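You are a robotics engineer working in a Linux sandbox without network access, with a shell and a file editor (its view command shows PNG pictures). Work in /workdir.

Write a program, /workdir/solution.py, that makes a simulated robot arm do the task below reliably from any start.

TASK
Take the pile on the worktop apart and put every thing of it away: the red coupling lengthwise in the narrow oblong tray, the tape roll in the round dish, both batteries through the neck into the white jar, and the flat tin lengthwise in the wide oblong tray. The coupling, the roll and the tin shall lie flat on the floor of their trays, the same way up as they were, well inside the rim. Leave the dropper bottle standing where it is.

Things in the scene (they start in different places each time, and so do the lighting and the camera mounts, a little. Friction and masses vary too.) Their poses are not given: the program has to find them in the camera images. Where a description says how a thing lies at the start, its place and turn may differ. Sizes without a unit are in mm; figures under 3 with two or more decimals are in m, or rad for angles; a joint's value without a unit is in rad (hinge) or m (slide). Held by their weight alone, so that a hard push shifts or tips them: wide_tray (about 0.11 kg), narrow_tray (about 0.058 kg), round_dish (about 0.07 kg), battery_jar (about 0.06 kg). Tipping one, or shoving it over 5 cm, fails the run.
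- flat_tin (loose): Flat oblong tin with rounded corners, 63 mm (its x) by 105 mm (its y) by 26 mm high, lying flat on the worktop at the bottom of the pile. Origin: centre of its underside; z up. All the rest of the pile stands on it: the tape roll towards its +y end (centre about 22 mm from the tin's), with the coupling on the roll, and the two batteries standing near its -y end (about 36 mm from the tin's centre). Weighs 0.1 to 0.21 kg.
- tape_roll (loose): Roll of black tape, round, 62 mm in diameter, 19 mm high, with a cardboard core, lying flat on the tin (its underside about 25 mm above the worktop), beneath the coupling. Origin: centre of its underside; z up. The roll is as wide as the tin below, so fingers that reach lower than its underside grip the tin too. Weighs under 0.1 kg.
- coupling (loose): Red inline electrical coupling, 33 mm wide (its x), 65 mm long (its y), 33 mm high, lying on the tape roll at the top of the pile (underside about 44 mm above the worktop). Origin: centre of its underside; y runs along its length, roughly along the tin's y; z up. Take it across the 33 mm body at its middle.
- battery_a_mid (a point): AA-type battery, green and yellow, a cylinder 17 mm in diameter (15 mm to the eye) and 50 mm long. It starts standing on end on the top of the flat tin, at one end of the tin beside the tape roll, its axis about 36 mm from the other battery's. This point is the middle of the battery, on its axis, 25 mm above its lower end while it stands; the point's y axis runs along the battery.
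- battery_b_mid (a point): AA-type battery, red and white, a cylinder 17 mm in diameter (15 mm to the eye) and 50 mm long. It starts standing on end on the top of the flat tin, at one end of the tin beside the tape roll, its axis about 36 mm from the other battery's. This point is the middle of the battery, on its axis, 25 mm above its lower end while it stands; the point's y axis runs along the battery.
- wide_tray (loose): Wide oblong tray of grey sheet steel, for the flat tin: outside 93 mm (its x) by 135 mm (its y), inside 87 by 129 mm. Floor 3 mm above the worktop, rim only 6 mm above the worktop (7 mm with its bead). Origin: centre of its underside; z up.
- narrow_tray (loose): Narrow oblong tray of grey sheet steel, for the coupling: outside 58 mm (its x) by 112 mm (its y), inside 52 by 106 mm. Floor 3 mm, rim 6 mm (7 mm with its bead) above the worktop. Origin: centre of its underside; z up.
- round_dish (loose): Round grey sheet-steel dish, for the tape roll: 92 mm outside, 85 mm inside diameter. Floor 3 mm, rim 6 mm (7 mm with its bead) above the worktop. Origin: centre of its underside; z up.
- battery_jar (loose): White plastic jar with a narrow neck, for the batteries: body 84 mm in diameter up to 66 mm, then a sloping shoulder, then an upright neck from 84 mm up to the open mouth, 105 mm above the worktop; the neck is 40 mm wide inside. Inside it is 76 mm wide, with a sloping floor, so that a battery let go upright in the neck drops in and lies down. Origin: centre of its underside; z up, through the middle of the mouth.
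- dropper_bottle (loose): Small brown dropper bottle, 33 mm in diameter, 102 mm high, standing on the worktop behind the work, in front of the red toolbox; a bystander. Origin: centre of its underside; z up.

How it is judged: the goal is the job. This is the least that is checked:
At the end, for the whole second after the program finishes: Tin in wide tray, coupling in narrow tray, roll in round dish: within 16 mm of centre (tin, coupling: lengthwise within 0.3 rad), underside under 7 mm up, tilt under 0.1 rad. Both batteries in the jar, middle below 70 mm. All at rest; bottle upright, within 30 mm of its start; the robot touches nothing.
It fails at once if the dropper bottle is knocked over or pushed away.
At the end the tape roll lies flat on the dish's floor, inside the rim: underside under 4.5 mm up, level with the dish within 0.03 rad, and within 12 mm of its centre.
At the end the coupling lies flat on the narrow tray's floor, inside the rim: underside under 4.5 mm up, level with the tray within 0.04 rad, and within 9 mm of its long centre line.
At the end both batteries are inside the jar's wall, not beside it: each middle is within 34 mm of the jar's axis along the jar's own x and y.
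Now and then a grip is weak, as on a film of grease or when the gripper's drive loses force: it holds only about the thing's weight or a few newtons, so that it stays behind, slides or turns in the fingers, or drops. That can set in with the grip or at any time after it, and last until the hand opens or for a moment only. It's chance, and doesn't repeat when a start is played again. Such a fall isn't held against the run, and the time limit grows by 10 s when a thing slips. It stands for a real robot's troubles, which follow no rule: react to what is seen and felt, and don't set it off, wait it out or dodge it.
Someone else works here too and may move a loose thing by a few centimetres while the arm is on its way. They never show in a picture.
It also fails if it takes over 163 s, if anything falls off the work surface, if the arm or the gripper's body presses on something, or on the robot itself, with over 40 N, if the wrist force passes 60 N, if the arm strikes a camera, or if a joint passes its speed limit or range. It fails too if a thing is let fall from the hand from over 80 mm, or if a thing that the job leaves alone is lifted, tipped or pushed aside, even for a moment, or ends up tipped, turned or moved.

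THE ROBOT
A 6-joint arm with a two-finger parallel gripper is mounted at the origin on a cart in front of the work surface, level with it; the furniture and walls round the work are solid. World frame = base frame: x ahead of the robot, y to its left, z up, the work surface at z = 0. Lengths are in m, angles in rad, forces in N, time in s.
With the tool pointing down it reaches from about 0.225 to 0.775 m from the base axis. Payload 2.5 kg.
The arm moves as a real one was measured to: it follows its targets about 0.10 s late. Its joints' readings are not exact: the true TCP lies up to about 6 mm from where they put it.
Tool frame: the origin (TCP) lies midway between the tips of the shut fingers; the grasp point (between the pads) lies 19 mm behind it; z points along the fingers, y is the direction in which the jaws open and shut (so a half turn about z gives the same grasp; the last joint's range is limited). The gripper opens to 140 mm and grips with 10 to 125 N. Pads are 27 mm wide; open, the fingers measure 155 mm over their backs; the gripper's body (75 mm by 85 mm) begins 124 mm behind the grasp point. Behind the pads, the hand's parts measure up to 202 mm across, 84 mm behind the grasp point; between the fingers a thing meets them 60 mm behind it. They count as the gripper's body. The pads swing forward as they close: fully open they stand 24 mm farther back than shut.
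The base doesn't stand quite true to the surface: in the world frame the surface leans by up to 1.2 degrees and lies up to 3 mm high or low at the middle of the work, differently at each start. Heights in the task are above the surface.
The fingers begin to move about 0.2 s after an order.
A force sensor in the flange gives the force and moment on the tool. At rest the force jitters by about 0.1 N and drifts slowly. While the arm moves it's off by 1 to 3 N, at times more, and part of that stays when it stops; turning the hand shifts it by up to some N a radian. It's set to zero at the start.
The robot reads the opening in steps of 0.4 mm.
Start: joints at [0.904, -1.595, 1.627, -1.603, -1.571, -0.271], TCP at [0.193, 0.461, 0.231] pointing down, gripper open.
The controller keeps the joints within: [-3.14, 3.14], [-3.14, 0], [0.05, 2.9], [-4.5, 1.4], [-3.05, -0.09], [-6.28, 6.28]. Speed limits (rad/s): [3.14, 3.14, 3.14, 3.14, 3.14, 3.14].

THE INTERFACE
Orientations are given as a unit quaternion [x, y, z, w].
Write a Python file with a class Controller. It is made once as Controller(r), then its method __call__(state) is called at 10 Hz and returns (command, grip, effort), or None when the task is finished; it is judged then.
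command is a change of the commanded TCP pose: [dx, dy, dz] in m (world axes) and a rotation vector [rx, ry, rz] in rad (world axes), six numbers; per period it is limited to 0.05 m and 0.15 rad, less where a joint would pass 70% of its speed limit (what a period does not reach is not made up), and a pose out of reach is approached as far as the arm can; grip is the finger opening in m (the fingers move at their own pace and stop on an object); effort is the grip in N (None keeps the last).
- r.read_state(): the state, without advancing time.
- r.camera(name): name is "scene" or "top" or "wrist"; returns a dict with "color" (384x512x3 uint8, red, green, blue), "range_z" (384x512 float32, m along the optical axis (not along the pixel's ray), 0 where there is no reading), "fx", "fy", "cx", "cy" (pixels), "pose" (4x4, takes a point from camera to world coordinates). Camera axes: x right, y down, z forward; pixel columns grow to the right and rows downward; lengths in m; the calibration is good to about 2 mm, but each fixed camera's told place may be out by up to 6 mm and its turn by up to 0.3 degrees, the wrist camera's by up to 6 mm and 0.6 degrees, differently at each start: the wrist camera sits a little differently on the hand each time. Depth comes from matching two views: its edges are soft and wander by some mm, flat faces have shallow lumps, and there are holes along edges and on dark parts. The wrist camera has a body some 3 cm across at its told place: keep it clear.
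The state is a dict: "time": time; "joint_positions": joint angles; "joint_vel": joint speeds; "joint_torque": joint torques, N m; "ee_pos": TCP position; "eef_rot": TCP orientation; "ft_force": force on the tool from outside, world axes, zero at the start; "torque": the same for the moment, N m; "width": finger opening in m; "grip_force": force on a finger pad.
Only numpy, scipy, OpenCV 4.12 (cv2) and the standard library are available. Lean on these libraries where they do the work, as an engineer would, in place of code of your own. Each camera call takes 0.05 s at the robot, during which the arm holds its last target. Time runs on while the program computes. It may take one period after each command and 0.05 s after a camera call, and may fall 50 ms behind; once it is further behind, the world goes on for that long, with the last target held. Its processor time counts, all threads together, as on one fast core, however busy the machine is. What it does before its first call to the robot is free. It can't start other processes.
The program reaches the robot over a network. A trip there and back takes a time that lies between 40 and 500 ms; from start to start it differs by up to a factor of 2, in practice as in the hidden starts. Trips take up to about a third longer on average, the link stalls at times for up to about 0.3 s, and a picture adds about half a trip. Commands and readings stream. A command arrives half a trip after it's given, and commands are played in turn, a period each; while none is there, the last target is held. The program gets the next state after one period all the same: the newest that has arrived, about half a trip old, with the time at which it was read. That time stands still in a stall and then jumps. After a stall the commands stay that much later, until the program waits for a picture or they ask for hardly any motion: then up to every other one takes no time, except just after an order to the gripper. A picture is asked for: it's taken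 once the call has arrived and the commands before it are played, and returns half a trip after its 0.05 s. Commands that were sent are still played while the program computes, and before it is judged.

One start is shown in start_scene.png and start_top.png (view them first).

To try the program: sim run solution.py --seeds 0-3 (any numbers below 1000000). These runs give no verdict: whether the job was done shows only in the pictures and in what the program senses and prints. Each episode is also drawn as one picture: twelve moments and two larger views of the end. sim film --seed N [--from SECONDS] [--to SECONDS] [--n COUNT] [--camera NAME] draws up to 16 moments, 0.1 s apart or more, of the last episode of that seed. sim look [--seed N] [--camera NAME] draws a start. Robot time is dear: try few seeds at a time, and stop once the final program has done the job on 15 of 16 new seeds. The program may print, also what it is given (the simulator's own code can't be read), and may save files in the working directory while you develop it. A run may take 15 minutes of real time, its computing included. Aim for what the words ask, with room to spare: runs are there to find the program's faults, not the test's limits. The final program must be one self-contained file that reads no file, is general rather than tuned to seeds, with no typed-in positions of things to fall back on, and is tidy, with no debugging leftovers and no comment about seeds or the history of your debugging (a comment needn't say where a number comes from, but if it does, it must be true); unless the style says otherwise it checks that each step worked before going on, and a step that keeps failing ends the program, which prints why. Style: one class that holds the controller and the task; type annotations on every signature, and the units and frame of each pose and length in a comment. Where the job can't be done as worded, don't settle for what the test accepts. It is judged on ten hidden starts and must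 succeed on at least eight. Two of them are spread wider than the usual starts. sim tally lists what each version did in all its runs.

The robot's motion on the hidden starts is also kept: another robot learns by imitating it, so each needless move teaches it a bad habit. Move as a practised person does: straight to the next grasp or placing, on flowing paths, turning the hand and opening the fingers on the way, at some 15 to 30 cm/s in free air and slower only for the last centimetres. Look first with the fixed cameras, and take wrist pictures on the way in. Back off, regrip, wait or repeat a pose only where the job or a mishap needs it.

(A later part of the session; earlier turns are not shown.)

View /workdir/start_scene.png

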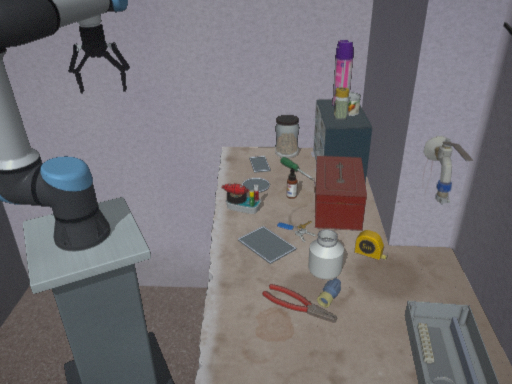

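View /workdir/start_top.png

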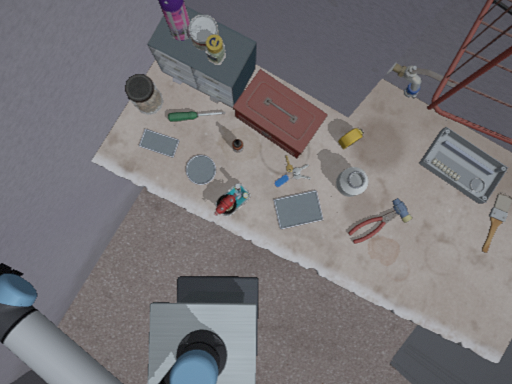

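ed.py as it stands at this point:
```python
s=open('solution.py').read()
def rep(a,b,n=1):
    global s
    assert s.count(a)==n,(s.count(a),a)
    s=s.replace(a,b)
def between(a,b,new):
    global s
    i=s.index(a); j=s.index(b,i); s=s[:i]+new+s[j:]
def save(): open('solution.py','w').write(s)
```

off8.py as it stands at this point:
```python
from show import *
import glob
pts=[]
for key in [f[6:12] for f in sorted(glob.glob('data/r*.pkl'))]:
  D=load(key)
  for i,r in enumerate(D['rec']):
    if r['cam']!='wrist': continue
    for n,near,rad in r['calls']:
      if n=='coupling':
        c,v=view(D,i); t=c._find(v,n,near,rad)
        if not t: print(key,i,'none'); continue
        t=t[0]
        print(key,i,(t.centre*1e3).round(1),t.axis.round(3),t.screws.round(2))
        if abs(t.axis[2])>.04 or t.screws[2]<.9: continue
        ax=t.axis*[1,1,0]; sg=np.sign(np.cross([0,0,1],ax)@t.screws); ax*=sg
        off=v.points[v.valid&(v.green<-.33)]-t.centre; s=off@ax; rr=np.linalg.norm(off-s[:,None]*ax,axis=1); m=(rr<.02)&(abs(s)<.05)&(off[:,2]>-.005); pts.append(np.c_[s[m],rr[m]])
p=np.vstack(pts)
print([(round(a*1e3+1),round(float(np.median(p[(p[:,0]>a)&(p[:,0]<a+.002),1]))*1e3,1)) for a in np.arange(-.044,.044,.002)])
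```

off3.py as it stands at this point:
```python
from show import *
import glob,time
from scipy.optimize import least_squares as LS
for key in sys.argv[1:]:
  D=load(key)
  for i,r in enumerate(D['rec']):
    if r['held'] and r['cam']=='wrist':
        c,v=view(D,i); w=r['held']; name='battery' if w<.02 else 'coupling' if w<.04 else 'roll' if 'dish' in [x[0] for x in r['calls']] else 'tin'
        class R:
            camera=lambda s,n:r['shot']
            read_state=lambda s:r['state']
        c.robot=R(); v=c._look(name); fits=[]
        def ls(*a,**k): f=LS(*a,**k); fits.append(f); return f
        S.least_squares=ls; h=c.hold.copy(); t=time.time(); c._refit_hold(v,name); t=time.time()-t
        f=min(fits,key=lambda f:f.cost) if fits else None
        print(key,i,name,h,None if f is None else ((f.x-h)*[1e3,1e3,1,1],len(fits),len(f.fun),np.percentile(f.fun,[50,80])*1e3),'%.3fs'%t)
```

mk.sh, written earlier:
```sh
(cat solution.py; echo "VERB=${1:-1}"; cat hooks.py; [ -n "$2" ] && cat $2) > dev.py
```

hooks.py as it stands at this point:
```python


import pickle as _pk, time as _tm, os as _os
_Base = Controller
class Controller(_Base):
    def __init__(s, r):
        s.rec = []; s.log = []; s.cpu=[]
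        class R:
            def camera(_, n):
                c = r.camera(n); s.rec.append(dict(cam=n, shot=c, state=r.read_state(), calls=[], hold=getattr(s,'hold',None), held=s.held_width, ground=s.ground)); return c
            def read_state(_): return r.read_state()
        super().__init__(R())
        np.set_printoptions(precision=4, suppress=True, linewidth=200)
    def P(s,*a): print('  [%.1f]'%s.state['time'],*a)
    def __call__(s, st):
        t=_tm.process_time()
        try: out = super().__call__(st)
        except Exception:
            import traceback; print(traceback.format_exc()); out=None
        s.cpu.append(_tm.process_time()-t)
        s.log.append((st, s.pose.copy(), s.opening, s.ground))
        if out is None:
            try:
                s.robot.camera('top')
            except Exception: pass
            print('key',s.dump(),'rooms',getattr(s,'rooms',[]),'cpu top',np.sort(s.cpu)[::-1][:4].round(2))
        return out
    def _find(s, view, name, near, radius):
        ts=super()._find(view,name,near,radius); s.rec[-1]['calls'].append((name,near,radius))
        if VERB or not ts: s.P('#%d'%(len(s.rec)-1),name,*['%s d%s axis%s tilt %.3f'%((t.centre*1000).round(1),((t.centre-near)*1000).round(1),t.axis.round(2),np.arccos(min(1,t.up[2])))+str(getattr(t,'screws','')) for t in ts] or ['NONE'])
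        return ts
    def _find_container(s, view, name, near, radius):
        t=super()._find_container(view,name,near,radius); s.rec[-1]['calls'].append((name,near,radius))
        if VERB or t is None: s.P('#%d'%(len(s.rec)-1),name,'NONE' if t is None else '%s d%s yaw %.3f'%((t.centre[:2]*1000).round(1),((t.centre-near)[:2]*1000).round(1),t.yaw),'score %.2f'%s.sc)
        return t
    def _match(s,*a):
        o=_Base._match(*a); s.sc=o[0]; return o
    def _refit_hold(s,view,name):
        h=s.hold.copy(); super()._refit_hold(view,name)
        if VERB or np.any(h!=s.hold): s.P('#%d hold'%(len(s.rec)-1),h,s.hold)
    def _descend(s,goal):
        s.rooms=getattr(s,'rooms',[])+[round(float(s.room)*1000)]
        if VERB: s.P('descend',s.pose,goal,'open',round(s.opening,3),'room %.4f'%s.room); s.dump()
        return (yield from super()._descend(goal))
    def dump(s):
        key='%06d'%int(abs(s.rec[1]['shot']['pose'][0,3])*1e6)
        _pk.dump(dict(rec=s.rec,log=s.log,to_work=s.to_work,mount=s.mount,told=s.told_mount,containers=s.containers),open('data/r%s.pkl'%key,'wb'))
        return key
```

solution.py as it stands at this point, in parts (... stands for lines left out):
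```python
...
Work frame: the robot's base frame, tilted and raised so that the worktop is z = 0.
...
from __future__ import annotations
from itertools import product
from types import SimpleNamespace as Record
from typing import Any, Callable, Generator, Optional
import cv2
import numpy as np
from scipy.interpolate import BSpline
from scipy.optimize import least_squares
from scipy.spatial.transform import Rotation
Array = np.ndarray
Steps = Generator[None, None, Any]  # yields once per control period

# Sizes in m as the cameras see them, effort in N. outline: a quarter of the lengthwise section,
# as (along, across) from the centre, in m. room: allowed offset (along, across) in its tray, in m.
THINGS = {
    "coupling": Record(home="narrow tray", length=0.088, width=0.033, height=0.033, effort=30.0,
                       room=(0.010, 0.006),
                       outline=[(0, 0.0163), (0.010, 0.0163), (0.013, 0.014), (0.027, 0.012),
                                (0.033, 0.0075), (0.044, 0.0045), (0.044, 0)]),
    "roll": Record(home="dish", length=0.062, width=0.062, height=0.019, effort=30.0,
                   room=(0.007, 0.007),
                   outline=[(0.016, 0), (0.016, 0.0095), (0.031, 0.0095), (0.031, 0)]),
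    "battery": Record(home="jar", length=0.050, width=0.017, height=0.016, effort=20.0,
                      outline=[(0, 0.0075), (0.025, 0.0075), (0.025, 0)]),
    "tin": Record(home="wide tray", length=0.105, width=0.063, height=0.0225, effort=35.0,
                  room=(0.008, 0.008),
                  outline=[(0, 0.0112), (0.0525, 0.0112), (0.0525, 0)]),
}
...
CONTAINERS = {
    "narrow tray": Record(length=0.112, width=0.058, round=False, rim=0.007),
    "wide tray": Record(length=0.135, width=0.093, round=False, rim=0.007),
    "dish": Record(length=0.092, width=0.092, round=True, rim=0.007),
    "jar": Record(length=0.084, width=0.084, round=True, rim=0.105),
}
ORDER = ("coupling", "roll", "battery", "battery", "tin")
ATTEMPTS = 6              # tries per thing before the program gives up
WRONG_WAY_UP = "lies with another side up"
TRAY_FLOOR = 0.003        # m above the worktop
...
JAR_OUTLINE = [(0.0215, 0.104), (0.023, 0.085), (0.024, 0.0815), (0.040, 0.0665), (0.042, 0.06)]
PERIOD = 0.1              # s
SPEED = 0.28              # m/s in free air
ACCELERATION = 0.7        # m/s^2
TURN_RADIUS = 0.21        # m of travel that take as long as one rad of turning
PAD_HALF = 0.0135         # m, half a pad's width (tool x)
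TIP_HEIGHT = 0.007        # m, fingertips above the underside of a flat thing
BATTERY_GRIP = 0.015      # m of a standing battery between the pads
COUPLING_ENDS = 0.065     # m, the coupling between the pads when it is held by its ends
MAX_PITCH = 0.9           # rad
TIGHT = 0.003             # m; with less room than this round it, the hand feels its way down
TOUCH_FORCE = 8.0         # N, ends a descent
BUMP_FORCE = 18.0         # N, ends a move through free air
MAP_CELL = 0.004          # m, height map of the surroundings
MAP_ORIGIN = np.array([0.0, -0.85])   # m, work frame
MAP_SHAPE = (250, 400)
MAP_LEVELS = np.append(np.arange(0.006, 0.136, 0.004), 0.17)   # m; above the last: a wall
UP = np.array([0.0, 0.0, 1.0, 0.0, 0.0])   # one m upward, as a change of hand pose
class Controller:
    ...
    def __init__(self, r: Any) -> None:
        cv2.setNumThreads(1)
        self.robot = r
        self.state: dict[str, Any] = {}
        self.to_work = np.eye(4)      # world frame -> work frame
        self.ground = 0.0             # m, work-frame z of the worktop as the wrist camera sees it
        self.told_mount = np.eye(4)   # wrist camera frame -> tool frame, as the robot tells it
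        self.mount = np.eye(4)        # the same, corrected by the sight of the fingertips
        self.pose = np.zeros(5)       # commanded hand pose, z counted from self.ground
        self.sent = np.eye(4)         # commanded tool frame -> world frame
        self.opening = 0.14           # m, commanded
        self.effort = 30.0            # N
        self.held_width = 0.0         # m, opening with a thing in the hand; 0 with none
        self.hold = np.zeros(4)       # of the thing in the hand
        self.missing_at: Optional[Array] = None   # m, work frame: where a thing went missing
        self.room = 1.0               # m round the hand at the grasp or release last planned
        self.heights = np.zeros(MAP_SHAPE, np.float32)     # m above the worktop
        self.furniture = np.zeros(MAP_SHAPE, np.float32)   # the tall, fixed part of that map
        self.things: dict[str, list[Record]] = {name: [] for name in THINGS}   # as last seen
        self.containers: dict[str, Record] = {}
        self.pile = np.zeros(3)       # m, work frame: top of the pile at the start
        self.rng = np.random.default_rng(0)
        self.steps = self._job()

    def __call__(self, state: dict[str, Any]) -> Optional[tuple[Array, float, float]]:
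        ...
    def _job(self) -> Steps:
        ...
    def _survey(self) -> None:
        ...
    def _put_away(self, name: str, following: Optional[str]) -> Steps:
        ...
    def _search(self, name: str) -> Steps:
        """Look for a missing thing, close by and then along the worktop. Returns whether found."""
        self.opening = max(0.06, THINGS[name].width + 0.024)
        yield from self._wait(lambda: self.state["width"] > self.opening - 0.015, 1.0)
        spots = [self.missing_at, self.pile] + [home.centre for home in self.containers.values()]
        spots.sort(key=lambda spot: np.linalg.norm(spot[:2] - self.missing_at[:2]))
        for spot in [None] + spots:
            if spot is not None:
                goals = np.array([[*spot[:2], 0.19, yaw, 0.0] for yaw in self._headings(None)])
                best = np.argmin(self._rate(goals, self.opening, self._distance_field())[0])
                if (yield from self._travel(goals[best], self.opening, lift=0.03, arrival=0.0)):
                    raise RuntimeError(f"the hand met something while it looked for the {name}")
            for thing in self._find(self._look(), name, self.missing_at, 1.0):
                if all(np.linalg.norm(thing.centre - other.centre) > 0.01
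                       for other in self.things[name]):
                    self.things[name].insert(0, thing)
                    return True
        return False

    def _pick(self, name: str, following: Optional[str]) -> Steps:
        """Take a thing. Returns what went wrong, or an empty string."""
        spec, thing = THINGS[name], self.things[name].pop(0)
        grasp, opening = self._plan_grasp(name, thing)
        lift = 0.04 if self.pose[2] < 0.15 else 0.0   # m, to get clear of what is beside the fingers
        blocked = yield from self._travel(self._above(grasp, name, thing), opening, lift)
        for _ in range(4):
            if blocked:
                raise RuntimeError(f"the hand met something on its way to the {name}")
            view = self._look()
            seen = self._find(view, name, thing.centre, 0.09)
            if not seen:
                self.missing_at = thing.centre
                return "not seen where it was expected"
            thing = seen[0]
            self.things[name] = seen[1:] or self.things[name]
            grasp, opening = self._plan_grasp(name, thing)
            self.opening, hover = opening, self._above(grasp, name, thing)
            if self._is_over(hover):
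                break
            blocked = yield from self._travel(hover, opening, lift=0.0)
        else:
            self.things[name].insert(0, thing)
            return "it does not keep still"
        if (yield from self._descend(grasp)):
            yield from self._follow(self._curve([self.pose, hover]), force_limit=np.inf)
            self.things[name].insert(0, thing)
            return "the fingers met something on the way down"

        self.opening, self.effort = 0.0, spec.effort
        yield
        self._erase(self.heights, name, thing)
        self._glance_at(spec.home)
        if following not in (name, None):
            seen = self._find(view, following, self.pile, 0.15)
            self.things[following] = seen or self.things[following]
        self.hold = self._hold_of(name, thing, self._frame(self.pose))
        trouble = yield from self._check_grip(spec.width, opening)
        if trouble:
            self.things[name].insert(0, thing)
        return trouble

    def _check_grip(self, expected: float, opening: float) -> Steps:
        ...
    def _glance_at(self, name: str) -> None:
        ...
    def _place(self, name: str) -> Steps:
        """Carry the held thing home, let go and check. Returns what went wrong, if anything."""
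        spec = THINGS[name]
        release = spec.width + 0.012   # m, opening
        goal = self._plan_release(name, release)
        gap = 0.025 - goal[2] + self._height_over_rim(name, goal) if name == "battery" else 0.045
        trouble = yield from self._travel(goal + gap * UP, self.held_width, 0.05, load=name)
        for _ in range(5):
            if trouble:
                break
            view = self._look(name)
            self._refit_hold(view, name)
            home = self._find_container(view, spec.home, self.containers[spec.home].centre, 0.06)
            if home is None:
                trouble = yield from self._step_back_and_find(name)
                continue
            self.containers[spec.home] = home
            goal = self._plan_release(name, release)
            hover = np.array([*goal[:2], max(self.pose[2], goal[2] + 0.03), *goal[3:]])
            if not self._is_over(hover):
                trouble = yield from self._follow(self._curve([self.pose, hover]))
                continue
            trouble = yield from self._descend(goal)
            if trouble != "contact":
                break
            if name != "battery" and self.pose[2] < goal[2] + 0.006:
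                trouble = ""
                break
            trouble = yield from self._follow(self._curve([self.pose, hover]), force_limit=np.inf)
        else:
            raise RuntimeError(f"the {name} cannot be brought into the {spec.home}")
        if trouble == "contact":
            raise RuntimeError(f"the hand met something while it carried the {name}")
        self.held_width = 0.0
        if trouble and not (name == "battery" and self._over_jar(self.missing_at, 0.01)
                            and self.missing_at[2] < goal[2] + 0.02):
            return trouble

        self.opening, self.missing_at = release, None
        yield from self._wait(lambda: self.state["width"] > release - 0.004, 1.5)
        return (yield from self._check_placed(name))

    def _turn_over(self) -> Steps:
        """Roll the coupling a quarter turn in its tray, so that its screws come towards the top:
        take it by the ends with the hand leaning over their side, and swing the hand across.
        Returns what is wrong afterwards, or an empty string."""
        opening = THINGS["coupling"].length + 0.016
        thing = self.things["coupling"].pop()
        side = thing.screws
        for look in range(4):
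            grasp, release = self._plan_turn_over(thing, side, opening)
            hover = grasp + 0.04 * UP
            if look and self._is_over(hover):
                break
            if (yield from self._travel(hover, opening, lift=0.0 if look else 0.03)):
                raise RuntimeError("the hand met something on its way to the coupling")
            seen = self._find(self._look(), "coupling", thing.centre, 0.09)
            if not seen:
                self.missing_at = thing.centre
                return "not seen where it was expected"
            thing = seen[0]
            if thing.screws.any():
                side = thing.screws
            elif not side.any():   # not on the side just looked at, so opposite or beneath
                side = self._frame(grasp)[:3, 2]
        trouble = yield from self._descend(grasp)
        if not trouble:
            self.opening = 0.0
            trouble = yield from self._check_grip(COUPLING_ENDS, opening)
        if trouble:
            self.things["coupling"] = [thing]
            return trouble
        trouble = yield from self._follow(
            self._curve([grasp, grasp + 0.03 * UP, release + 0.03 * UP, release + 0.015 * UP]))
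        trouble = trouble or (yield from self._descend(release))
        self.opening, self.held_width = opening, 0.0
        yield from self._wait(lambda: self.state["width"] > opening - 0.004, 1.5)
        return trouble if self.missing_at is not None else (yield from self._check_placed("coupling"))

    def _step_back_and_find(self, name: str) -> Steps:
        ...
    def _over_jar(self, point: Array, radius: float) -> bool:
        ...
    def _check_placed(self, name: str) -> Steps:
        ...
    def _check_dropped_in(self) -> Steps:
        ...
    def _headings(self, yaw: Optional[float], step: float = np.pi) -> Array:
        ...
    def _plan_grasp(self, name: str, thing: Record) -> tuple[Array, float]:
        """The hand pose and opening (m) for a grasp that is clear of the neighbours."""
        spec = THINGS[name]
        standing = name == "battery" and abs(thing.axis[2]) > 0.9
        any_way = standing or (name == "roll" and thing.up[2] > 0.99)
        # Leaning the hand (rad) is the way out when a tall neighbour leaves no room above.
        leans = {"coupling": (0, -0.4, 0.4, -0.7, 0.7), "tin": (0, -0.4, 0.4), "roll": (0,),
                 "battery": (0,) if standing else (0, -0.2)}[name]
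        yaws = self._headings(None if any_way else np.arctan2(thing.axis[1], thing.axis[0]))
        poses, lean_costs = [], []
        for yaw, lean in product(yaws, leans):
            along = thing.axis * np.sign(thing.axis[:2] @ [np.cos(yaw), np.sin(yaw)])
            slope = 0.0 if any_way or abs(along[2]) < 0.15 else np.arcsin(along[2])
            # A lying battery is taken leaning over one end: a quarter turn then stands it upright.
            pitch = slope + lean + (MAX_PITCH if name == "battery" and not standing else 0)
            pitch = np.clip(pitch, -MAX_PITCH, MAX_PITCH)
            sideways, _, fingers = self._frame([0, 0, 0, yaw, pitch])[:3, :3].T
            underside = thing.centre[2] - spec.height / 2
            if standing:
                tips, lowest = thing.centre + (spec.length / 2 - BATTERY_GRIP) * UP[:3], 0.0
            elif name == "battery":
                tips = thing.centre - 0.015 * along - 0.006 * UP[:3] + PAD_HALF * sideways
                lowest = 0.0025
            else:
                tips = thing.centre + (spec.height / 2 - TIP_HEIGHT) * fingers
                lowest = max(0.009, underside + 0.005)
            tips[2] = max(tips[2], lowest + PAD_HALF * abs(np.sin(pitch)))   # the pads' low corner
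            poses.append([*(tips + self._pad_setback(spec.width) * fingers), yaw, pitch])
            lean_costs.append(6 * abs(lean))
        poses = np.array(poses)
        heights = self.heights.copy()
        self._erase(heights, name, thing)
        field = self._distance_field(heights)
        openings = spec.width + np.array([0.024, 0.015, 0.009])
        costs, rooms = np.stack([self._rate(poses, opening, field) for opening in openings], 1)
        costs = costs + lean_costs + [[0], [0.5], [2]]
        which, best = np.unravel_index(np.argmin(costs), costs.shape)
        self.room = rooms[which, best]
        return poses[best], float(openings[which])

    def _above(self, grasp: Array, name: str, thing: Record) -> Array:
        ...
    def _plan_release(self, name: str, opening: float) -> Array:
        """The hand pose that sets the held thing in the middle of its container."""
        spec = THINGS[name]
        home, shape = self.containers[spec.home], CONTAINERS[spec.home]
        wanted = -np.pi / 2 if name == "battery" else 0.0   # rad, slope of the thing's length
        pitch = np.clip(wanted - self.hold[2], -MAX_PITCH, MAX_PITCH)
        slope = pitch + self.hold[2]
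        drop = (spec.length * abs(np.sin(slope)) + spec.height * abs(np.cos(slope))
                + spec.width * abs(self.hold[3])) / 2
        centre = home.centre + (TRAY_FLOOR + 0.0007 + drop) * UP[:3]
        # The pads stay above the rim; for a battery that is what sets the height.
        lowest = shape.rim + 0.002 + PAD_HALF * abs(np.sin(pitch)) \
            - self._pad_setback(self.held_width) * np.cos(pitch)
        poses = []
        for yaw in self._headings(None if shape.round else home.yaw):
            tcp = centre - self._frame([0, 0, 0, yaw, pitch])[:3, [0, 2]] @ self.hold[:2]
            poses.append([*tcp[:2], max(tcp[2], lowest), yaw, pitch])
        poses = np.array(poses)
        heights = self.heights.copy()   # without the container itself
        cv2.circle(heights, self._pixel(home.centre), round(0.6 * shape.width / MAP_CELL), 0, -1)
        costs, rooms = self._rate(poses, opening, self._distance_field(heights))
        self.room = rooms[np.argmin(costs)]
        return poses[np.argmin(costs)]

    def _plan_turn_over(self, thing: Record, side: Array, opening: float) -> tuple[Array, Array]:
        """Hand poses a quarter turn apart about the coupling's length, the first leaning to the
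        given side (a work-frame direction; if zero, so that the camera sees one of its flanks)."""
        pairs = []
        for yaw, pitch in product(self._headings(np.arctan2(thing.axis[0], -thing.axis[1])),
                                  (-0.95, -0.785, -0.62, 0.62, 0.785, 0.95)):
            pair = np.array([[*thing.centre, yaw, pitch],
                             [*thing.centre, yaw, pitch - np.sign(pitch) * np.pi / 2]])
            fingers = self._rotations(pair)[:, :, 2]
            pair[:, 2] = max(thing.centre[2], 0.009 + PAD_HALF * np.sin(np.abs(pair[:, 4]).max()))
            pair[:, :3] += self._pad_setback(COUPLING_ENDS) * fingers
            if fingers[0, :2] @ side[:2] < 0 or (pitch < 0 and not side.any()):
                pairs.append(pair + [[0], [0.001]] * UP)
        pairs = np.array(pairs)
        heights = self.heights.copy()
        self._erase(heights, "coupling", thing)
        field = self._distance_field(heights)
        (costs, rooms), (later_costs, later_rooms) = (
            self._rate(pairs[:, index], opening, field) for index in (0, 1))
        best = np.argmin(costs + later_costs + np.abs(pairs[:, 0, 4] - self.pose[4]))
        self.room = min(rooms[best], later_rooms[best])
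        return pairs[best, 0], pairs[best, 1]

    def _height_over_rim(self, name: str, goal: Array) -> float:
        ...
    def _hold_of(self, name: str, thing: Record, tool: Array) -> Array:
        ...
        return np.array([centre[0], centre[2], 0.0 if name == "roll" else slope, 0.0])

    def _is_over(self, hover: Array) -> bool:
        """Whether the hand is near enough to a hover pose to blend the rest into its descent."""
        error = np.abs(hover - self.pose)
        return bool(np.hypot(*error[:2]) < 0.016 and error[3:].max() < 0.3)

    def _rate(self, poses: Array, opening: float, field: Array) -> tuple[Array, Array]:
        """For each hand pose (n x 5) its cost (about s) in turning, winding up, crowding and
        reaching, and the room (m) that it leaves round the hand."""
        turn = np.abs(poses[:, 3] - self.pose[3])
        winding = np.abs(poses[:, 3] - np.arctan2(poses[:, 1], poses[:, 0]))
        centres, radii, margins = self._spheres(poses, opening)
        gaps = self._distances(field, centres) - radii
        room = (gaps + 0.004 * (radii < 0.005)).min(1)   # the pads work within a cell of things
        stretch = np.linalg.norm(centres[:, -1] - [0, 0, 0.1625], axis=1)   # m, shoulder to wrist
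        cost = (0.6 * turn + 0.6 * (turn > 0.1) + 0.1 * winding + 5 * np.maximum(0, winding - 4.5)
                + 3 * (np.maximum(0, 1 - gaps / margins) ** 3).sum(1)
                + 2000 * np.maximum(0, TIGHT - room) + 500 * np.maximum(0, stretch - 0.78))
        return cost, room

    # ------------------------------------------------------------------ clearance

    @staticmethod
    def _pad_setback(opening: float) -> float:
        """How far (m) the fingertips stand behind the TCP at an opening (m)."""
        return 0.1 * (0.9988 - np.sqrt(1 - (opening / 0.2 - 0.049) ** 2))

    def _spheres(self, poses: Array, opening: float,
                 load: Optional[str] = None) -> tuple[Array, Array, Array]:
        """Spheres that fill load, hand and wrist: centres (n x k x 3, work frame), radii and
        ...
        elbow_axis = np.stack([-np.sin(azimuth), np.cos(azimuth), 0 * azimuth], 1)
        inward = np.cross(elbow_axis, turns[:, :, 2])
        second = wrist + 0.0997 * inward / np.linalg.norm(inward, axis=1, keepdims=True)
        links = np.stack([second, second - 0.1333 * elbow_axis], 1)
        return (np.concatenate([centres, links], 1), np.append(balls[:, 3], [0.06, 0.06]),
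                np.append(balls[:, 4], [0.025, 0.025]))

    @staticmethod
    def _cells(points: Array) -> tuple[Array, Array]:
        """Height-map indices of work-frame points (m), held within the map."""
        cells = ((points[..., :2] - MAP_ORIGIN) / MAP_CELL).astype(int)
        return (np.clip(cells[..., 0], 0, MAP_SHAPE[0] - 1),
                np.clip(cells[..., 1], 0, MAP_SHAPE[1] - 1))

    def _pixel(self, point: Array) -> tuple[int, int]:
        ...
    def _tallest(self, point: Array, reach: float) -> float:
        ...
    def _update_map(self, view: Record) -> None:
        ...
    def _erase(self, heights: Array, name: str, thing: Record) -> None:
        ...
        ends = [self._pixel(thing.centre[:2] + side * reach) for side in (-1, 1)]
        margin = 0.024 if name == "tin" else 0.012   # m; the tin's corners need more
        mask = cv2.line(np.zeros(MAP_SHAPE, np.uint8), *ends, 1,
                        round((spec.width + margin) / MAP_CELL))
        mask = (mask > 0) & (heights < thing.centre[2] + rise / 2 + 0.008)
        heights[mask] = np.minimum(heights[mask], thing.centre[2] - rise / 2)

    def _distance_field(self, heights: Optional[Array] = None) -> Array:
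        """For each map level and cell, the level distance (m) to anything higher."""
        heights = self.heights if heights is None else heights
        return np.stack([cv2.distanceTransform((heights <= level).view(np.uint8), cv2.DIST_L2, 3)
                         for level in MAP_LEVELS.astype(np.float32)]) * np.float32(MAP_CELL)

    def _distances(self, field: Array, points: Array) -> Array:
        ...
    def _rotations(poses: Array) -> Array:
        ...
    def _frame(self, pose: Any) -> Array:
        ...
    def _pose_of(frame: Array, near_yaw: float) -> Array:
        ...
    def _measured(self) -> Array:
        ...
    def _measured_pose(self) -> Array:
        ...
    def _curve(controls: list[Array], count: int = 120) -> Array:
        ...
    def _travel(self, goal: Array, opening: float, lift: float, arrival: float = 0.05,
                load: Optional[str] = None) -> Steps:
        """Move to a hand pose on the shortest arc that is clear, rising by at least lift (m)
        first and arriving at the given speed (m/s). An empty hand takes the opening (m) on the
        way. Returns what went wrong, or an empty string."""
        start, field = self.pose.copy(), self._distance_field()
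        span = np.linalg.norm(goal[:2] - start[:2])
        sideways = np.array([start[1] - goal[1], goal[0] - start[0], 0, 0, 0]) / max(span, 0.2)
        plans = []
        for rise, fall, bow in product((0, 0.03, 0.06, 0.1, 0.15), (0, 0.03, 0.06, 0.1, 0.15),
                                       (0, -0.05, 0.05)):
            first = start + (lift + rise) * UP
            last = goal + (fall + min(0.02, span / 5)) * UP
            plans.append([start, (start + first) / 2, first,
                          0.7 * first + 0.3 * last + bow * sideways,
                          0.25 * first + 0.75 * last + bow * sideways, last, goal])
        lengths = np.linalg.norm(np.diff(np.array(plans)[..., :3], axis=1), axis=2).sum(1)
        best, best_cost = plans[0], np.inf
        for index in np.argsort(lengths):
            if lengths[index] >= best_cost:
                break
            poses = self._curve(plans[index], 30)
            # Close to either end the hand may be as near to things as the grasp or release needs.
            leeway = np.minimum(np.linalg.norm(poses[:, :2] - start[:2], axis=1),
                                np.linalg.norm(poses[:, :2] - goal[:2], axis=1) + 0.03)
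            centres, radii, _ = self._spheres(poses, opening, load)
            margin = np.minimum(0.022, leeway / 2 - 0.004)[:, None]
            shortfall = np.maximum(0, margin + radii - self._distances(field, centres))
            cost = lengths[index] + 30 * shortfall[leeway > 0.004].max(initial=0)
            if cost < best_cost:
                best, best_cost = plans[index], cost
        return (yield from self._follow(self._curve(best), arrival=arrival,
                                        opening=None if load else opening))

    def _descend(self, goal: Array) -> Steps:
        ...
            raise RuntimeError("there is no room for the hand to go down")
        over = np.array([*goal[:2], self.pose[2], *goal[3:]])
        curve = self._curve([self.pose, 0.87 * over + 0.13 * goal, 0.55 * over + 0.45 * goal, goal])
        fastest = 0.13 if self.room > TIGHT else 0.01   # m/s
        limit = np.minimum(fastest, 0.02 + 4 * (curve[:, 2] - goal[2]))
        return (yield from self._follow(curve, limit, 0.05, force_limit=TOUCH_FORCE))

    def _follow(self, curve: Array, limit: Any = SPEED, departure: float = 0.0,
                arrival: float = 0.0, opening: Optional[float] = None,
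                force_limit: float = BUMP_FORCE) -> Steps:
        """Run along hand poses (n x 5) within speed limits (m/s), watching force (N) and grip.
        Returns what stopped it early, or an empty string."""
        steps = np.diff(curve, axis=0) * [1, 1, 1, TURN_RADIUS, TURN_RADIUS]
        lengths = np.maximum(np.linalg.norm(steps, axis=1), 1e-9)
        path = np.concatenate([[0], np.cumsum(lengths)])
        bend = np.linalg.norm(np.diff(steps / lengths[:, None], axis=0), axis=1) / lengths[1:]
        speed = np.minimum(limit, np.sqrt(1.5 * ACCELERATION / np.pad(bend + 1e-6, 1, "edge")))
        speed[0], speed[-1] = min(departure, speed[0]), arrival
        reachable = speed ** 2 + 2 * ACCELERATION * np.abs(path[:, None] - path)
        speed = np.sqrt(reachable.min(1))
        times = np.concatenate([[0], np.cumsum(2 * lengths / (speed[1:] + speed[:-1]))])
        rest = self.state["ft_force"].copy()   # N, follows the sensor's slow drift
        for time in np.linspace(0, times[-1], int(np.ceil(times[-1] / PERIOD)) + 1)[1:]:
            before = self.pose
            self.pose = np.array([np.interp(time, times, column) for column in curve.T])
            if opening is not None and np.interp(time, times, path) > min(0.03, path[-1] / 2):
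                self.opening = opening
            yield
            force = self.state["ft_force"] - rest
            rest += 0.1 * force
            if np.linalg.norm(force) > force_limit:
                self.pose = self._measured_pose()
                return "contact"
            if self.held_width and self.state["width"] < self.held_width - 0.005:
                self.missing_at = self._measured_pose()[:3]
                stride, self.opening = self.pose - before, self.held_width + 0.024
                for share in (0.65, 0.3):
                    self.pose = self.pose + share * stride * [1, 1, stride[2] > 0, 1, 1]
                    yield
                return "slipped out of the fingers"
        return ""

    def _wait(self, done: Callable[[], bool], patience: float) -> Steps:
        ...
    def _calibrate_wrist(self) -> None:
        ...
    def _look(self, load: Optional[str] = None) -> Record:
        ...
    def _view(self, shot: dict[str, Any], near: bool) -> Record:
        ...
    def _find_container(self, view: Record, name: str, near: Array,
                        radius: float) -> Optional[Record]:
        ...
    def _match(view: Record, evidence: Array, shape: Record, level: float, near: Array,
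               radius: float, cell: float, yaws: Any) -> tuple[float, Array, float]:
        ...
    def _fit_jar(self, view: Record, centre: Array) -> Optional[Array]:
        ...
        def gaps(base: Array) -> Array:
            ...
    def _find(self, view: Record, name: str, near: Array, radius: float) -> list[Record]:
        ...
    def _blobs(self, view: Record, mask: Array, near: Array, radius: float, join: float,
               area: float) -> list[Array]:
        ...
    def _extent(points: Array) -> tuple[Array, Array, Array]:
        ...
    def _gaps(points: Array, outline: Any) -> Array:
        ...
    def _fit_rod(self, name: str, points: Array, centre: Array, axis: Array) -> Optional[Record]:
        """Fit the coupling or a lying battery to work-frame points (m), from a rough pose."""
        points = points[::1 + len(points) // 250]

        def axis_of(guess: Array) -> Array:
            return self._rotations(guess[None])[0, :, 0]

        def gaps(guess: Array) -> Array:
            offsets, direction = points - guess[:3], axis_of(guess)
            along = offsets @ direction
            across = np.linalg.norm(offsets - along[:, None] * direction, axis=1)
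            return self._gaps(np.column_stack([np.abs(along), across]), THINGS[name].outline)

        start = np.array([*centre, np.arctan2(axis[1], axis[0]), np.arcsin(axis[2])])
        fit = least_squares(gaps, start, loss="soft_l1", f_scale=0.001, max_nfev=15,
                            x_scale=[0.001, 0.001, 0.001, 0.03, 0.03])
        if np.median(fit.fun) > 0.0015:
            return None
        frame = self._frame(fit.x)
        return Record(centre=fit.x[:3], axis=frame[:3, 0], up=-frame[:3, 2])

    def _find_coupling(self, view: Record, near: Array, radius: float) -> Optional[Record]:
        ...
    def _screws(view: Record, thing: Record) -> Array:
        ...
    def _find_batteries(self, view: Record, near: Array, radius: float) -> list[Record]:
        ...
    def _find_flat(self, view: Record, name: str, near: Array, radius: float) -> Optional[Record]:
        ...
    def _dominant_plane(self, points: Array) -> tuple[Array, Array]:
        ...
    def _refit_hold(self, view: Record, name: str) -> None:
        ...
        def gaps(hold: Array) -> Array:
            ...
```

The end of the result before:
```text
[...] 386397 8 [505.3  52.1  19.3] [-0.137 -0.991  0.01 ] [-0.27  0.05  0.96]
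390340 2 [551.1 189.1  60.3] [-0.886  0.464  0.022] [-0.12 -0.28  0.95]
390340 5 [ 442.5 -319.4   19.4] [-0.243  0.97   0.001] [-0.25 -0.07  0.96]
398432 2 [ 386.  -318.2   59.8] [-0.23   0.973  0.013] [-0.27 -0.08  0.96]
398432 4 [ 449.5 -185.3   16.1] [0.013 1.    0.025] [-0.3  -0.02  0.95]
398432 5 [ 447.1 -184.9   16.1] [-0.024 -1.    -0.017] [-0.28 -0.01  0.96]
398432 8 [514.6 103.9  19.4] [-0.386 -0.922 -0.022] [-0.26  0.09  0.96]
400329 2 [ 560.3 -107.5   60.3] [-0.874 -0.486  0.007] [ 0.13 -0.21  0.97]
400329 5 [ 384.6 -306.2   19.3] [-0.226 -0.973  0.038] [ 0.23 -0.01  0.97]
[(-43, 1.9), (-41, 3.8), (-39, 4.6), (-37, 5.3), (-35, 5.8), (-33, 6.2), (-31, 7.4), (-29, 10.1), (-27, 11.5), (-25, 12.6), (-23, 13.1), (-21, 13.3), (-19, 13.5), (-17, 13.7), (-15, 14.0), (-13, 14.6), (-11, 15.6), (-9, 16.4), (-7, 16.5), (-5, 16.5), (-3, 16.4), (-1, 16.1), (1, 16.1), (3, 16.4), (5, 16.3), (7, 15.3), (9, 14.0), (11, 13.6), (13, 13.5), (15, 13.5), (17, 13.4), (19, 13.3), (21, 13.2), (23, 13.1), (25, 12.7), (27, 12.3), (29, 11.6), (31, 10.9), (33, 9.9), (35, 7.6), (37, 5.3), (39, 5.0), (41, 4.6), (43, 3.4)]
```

```bash
cd /workdir; python3 - <<'E'
from ed import *
between("outline=[(0, 0.0163)",'    "roll"','''outline=[(0, 0.0163), (0.007, 0.0162), (0.012, 0.0142), (0.025, 0.0127),
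                                (0.030, 0.0105), (0.036, 0.0055), (0.043, 0.004), (0.043, 0)]),
''')
between("        start = np.array([*centre, np.arctan2","        if np.median(fit.fun) > 0.0015",'''        fits = []   # a slanting view hides the far end, so the rough pose may be off lengthwise
        for shift, slope in ((0, np.arcsin(axis[2])), (-0.012, 0), (0.012, 0)):
            start = [*(centre + shift * axis * [1, 1, 0]), np.arctan2(axis[1], axis[0]), slope]
            fits.append(least_squares(gaps, start, loss="soft_l1", f_scale=0.001, max_nfev=15,
                                      x_scale=[0.001, 0.001, 0.001, 0.03, 0.03]))
            if abs(fits[0].x[4]) < 0.05:
                break
        fit = min(fits, key=lambda result: result.cost)
''')
rep("        self.room = 1.0               # m round the hand at the grasp or release last planned\n","")
rep("        self.things: dict","        self.field = self._distance_field()   # round the grasp or release last planned\n        self.things: dict")
rep("""        field = self._distance_field(heights)
        openings = spec.width + np.array([0.024, 0.015, 0.009])
        costs, rooms = np.stack([self._rate(poses, opening, field) for opening in openings], 1)
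        costs = costs + lean_costs + [[0], [0.5], [2]]
        which, best = np.unravel_index(np.argmin(costs), costs.shape)
        self.room = rooms[which, best]
""","""        self.field = self._distance_field(heights)
        openings = spec.width + np.array([0.024, 0.015, 0.009])
        costs = np.array([self._rate(poses, opening)[0] for opening in openings])
        costs = costs + lean_costs + [[0], [0.5], [2]]
        which, best = np.unravel_index(np.argmin(costs), costs.shape)
""")
rep("""        costs, rooms = self._rate(poses, opening, self._distance_field(heights))
        self.room = rooms[np.argmin(costs)]
        return poses[np.argmin(costs)]
""","""        self.field = self._distance_field(heights)
        return poses[np.argmin(self._rate(poses, opening)[0])]
""")
between("        field = self._distance_field(heights)\n        (costs, rooms)","        return pairs[best, 0]","""        self.field = self._distance_field(heights)
        best = np.argmin(self._rate(pairs[:, 0], opening)[0] + self._rate(pairs[:, 1], opening)[0]
                         + np.abs(pairs[:, 0, 4] - self.pose[4]))
""")
rep("""                best = np.argmin(self._rate(goals, self.opening, self._distance_field())[0])
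""","""                self.field = self._distance_field(self.heights)
                best = np.argmin(self._rate(goals, self.opening)[0])
""")
rep("def _rate(self, poses: Array, opening: float, field: Array)","def _rate(self, poses: Array, opening: float)")
rep("gaps = self._distances(field, centres) - radii","gaps = self._distances(self.field, centres) - radii")
rep("self.field = self._distance_field()   # round the grasp or release last planned","self.field = self._distance_field(self.heights)    # round the pose last planned")
rep("self.pose.copy(), self._distance_field()","self.pose.copy(), self._distance_field(self.heights)")
rep("    def _distance_field(self, heights: Optional[Array] = None)","    @staticmethod\n    def _distance_field(heights: Array)")
rep("        heights = self.heights if heights is None else heights\n","")
rep("+ 2000 * np.maximum(0, TIGHT - room) + 500 * np.maximum(0, stretch - 0.78))","+ 2000 * np.maximum(0, TIGHT - room)\n                + 500 * np.maximum(0, stretch - 0.78) + 100 * np.maximum(0, 0.28 - stretch))")
between("    def _descend(","    def _follow(",'''    def _descend(self, goal: Array, opening: float) -> Steps:
        """Go down to the hand pose last planned for an opening (m): straight and slow at the end,
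        slower still where it is tight. Returns what stopped it early, or an empty string."""
        over = np.array([*goal[:2], self.pose[2], *goal[3:]])
        curve = self._curve([self.pose, 0.87 * over + 0.13 * goal, 0.55 * over + 0.45 * goal, goal])
        room = self._rate(curve, opening)[1]
        if room[-1] < -2 * TIGHT:
            raise RuntimeError("there is no room for the hand to go down")
        limit = np.minimum(0.02 + 4 * (curve[:, 2] - goal[2]),
                           np.clip(0.012 + 10 * (room - TIGHT), 0.012, 0.13))   # m/s
        return (yield from self._follow(curve, limit, 0.05, force_limit=TOUCH_FORCE))

''')
rep("self._descend(grasp)","self._descend(grasp, opening)",2)
rep("self._descend(goal)","self._descend(goal, release)")
rep("self._descend(release)","self._descend(release, opening)")
save()
h=open('hooks.py').read()
h=h.replace("def _descend(s,goal):","def _descend(s,goal,o):\n        s.room=s._rate(goal[None],o)[1][0]").replace("super()._descend(goal)","super()._descend(goal,o)")
open('hooks.py','w').write(h)
E
python3 off8.py | grep -E "345858|344961|none"; python3 off3.py 345858 344961 398432 375016 370642| grep coupling | cut -c1-170
cat > d1.py <<'E'
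DROPS={}
E
cat drop.py >> d1.py; cat >> d1.py <<'E'
    def _survey(s):
        super()._survey(); k=int(abs(s.rec[1]['shot']['pose'][0,3])*1e6)
        s.todo={'battery':2+k%3}
E
sh mk.sh 1 d1.py; sim run dev.py --seeds 15-18 | awk '/DROP/{p=1} /^seed/{p=0;print} /#[0-9]+ tin/{if(c++>100)p=0} p||/peaks/' | grep -vE "hold \[|tray \[|jar \[|drawn"
```

```text
344961 2 [508.8  -0.8  60.3] [-0.864 -0.503 -0.008] [-0.15  0.23  0.96]
344961 4 [ 455.7 -136.    16.2] [-0.836 -0.549 -0.007] [0. 0. 0.]
344961 5 [ 456.8 -136.8   16.4] [-0.839 -0.544 -0.005] [0. 0. 0.]
344961 8 [ 338.  -385.9   19.4] [-0.285 -0.959 -0.006] [0. 0. 0.]
344961 9 [ 335.7 -386.7   19.5] [-0.324 -0.946 -0.006] [0. 0. 0.]
344961 10 [ 339.7 -386.3   19.3] [-0.286 -0.958  0.012] [-0.95  0.28 -0.1 ]
344961 11 [ 339.2 -389.9   19.5] [-0.285 -0.959  0.005] [-0.08  0.03  1.  ]
345858 2 [629.3 205.1  60. ] [-0.026 -1.    -0.003] [-0.3   0.01  0.95]
345858 4 [540.1  47.8  19.4] [-0.982 -0.186 -0.021] [-0.11  0.46  0.88]
345858 5 [542.9  47.8  19.4] [-0.986 -0.165 -0.018] [-0.09  0.45  0.89]
345858 6 [543.7  47.3  19.6] [-0.986 -0.169 -0.001] [-0.08  0.45  0.89]
345858 9 [ 553.  -399.2   19.4] [-0.205  0.978 -0.021] [0.25 0.07 0.97]
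345858 10 [ 552.8 -398.6   19.3] [-0.186  0.982 -0.016] [0.28 0.07 0.96]
345858 13 [ 555.2 -416.5   19.3] [-0.231  0.973 -0.011] [0.26 0.07 0.96]
20.9 s, coupling: moved in the fingers, allowing for it
345858 8 coupling [ 0.0035 -0.0051  0.4     0.    ] (array([ 8.1103, -2.4732, -0.1084,  0.    ]), 1, 291, array([0.669 , 1.3029])) 0.015s
345858 12 coupling [ 0.     -0.0101 -0.      0.    ] (array([-0.0788, -0.1644,  0.0109,  0.    ]), 1, 302, array([0.6102, 1.2176])) 0.010s
344961 7 coupling [ 0.     -0.0079 -0.      0.    ] (array([-0.8564, -0.2826, -0.0037,  0.    ]), 1, 290, array([0.5293, 1.0442])) 0.014s
398432 7 coupling [ 0.     -0.0076 -0.      0.    ] (array([ 0.1857, -0.3203,  0.0281,  0.    ]), 1, 282, array([0.6702, 1.2537])) 0.011s
375016 4 coupling [ 0.     -0.0101 -0.      0.    ] (array([-1.341 , -0.6489, -0.0045,  0.    ]), 1, 283, array([0.6518, 1.3871])) 0.012s
370642 4 coupling [ 0.     -0.0101 -0.      0.    ] (array([ 0.3996, -0.3061,  0.0147,  0.    ]), 1, 286, array([0.6045, 1.1713])) 0.008s
seed 15: ran (40.8 s, 0.95 s of it while the program computed)
  peaks (forces smoothed over 0.04 s; joint_speed as a share of its limit): {'wrist_N': 6.77, 'joint_speed': 0.5}
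      [17.9] DROP battery [ 0.542  -0.0765  0.1118  0.679   0.    ]
    18.6 s, battery: slipped out of the fingers
      [19.2] #12 battery [573.2 -27.6   7.7] d[  44.3    9.2 -152.4] axis[-0.56 -0.83  0.02] tilt 0.021
      [20.5] #13 battery [575.4 -28.2   7.7] d[ 2.3 -0.7 -0. ] axis[-0.56 -0.83  0.01] tilt 0.005
      [20.5] descend [ 0.5705 -0.0314  0.0984  0.972   0.7   ] [ 0.5728 -0.0322  0.0112  0.9803  0.7   ] open 0.032 room 0.0044
      [24.4] descend [ 0.5158  0.0128  0.16    0.4567 -0.8708] [ 0.5156  0.0159  0.1174  0.4567 -0.8708] open 0.0 room 0.0298
      [27.5] #17 battery [505.8 -81.   50.6] d[-0.7  1.4  0.1] axis[0. 0. 1.] tilt 0.000
      [27.5] descend [ 0.5065 -0.0823  0.0994  0.4567  0.    ] [ 0.5058 -0.081   0.0606  0.4567  0.    ] open 0.041 room 0.0317
      [28.5] #18 jar NONE score 0.25
      [28.5] #18 tin [ 527.  -114.5   11.5] d[ -5.4  28.  -44.5] axis[-0.12  0.99  0.  ] tilt 0.001
      [30.1] descend [0.5124 0.0144 0.1653 0.4567 0.    ] [0.518  0.0161 0.1071 0.4567 0.    ] open 0.0 room 0.1044
      [33.5] #21 tin [ 527.3 -115.6   11.5] d[ 0.4 -1.2  0. ] axis[-0.14  0.99  0.  ] tilt 0.002
      [33.5] descend [ 0.527  -0.1145  0.0472  1.6873  0.    ] [ 0.5273 -0.1156  0.0055  1.7113  0.    ] open 0.087 room 0.0092
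      [37.3] descend [0.5912 0.1312 0.0546 1.2081 0.    ] [0.5882 0.1312 0.009  1.2081 0.    ] open 0.0 room 0.0225
      [38.6] #24 tin [588.6 131.9  14.6] d[ 0.4  0.7 14.6] axis[ 0.37  0.93 -0.  ] tilt 0.001
    Everything is put away.
    key 357332 rooms [13, 15, 19, 51, 14, 4, 30, 32, 104, 9, 22] cpu top [0.14 0.08 0.07 0.07]
seed 16: ran (33.69 s, 0.77 s of it while the program computed)
  peaks (forces smoothed over 0.04 s; joint_speed as a share of its limit): {'wrist_N': 59.2, 'joint_speed': 0.6}; upsets: ['wide_tray was moved 20 mm at 13.7 s']
      [18.8] DROP battery [ 0.4225 -0.3529  0.1145 -1.2844  0.    ]
    19.6 s, battery: slipped out of the fingers
      [20.1] #12 battery [ 438.2 -321.9   50.4] d[-21.9 -26.1 -99.8] axis[0. 0. 1.] tilt 0.000 [ 486.1 -332.3    7.8] d[  26.1  -36.4 -142.5] axis[-0.99 -0.17  0.  ] tilt 0.002
      [22.2] #13 battery [ 490.1 -332.8    8. ] d[ 4.  -0.6  0.2] axis[-0.99 -0.17  0.  ] tilt 0.004 [ 437.6 -322.6   50.4] d[-48.6   9.7  42.6] axis[0. 0. 1.] tilt 0.000
      [22.2] descend [ 0.4796 -0.3334  0.0973  0.1734  0.9   ] [ 0.4836 -0.3339  0.0131  0.1664  0.9   ] open 0.041 room -0.0032
    23.3 s, battery: the fingers met something on the way down
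      [24.4] #14 battery [ 490.6 -333.     7.9] d[ 0.5 -0.1 -0. ] axis[-0.98 -0.19  0.01] tilt 0.012 [ 437.3 -322.6   50.4] d[-52.8  10.2  42.4] axis[0. 0. 1.] tilt 0.000
      [24.4] descend [ 0.4836 -0.3339  0.0992  0.1664  0.9   ] [ 0.4841 -0.3342  0.0131  0.1924  0.9   ] open 0.041 room -0.0032
    25.5 s, battery: the fingers met something on the way down
      [26.6] #15 battery [ 490.6 -332.7    7.9] d[-0.   0.2  0. ] axis[-0.98 -0.19  0.01] tilt 0.011 [ 438.  -322.8   50.5] d[-52.6  10.2  42.6] axis[0. 0. 1.] tilt 0.000
      [26.6] descend [ 0.4841 -0.3342  0.0995  0.1924  0.9   ] [ 0.484  -0.334   0.0131  0.1938  0.9   ] open 0.041 room -0.0032
    27.7 s, battery: the fingers met something on the way down
      [28.8] #16 battery [ 490.3 -333.1    7.8] d[-0.2 -0.4 -0.1] axis[-0.98 -0.18  0.  ] tilt 0.005 [ 437.1 -322.3   50.4] d[-53.5  10.4  42.5] axis[0. 0. 1.] tilt 0.000
      [28.8] descend [ 0.484  -0.334   0.0988  0.1938  0.9   ] [ 0.4838 -0.3343  0.0131  0.182   0.9   ] open 0.041 room -0.0032
    30.0 s, battery: the fingers met something on the way down
      [31.1] #17 battery [ 490.6 -332.8    7.9] d[0.3 0.3 0.1] axis[-0.98 -0.19  0.  ] tilt 0.004 [ 437.2 -322.    50.6] d[-53.2  11.1  42.7] axis[0. 0. 1.] tilt 0.000
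      [31.1] descend [ 0.4838 -0.3343  0.099   0.182   0.9   ] [ 0.4841 -0.3341  0.0131  0.1875  0.9   ] open 0.041 room -0.0032
    32.2 s, battery: the fingers met something on the way down
    Stopped: the battery is not put away after 6 tries (the fingers met something on the way down)
    key 360443 rooms [9, 14, 16, 36, 13, -3, -3, -3, -3, -3] cpu top [0.14 0.08 0.06 0.06]
seed 17: ran (30.95 s, 0.8 s of it while the program computed)
  peaks (forces smoothed over 0.04 s; joint_speed as a share of its limit): {'wrist_N': 6.56, 'joint_speed': 0.36}
      [17.9] DROP battery [ 0.4173 -0.0704  0.0737  0.9054  0.    ]
    18.6 s, battery: slipped out of the fingers
      [19.2] #12 battery [451.2 -59.   50.5] d[ 31.9  47.  -72.3] axis[0. 0. 1.] tilt 0.000
      [20.4] #13 battery [452.  -57.9  50.8] d[ 32.7  48.2 -72. ] axis[0. 0. 1.] tilt 0.000
      [21.4] #14 battery [452.7 -58.9  50.3] d[ 33.4  47.1 -72.5] axis[0. 0. 1.] tilt 0.000
      [22.8] #15 battery NONE
      [24.8] #16 battery NONE
      [26.2] #17 battery NONE
      [29.3] #18 battery NONE
    Stopped: the battery is nowhere to be seen
    key 373338 rooms [13, 13, 19, 71, 16] cpu top [0.14 0.07 0.06 0.06]
seed 18: ran (46.48 s, 1.24 s of it while the program computed)
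  peaks (forces smoothed over 0.04 s; joint_speed as a share of its limit): {'wrist_N': 6.88, 'joint_speed': 0.59}; upsets: ['wide_tray was moved 35 mm at 18.1 s']
      [19.2] DROP battery [ 0.5185 -0.018   0.107   1.4644  0.    ]
    20.0 s, battery: slipped out of the fingers
      [20.4] #14 battery [510.1 -93.8   7.7] d[  21.7   -4.4 -140.9] axis[-0.08 -1.    0.  ] tilt 0.000 [501.4  16.7  50.4] d[ 13.1 106.1 -98.2] axis[0. 0. 1.] tilt 0.000
      [23.4] #15 battery [507.6 -96.8   7.7] d[-2.4 -3.  -0.1] axis[-0.1 -1.  -0. ] tilt 0.005
      [23.4] descend [ 0.5105 -0.0891  0.1006 -1.6499  0.7   ] [ 0.5081 -0.0921  0.0112 -1.6692  0.7   ] open 0.041 room 0.0116
      [27.1] descend [ 0.4558 -0.1674  0.1574 -1.6692 -0.8708] [ 0.4548 -0.1702  0.1174 -1.6692 -0.8708] open 0.0 room 0.1175
      [30.3] #19 battery [501.4  14.7  50.4] d[-1.1 -3.3 -0.1] axis[0. 0. 1.] tilt 0.000
      [30.3] descend [ 0.5024  0.018   0.1015 -1.6692  0.    ] [ 0.5014  0.0147  0.0604 -1.6692  0.    ] open 0.041 room 0.0415
      [31.3] #20 tin [480.9 -19.4  11.6] d[ 16.6  12.4 -43.3] axis[ 0.83  0.55 -0.  ] tilt 0.002
    32.2 s, battery: slipped out of the fingers
      [32.8] #21 battery [501.2  14.4  50.3] d[  0.3   1.4 -37.4] axis[0. 0. 1.] tilt 0.000
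      [34.0] #22 battery [501.1  14.4  50.5] d[-0.2 -0.   0.2] axis[0. 0. 1.] tilt 0.000
      [34.0] descend [ 0.5012  0.0144  0.0988 -1.6692  0.    ] [ 0.5011  0.0144  0.0606 -1.6692  0.    ] open 0.041 room 0.0417
      [35.0] #23 tin [480.9 -19.3  11.6] d[ 16.6  12.5 -43.3] axis[0.83 0.56 0.  ] tilt 0.001
      [36.7] descend [ 0.4552 -0.1666  0.1641 -1.6692  0.    ] [ 0.4557 -0.1647  0.1071 -1.6692  0.    ] open 0.0 room 0.1246
      [39.9] #26 tin [480.  -18.8  11.6] d[-0.9  0.6  0. ] axis[ 0.83  0.55 -0.  ] tilt 0.001
      [39.9] descend [ 0.4809 -0.0193  0.0483 -2.5439  0.    ] [ 0.48   -0.0188  0.0055 -2.5565  0.    ] open 0.087 room 0.0556
      [43.0] descend [ 0.6338  0.1924  0.0551 -1.9635  0.    ] [ 0.6278  0.1882  0.0089 -1.9335  0.    ] open 0.0 room 0.0263
      [44.3] #29 tin [627.5 188.3  14.6] d[-0.3  0.1 14.6] axis[0.35 0.94 0.  ] tilt 0.002
    Everything is put away.
    key 330107 rooms [13, 17, 10, 37, 11, 12, 118, 42, 42, 125, 56, 26] cpu top [0.26 0.09 0.08 0.07]
```

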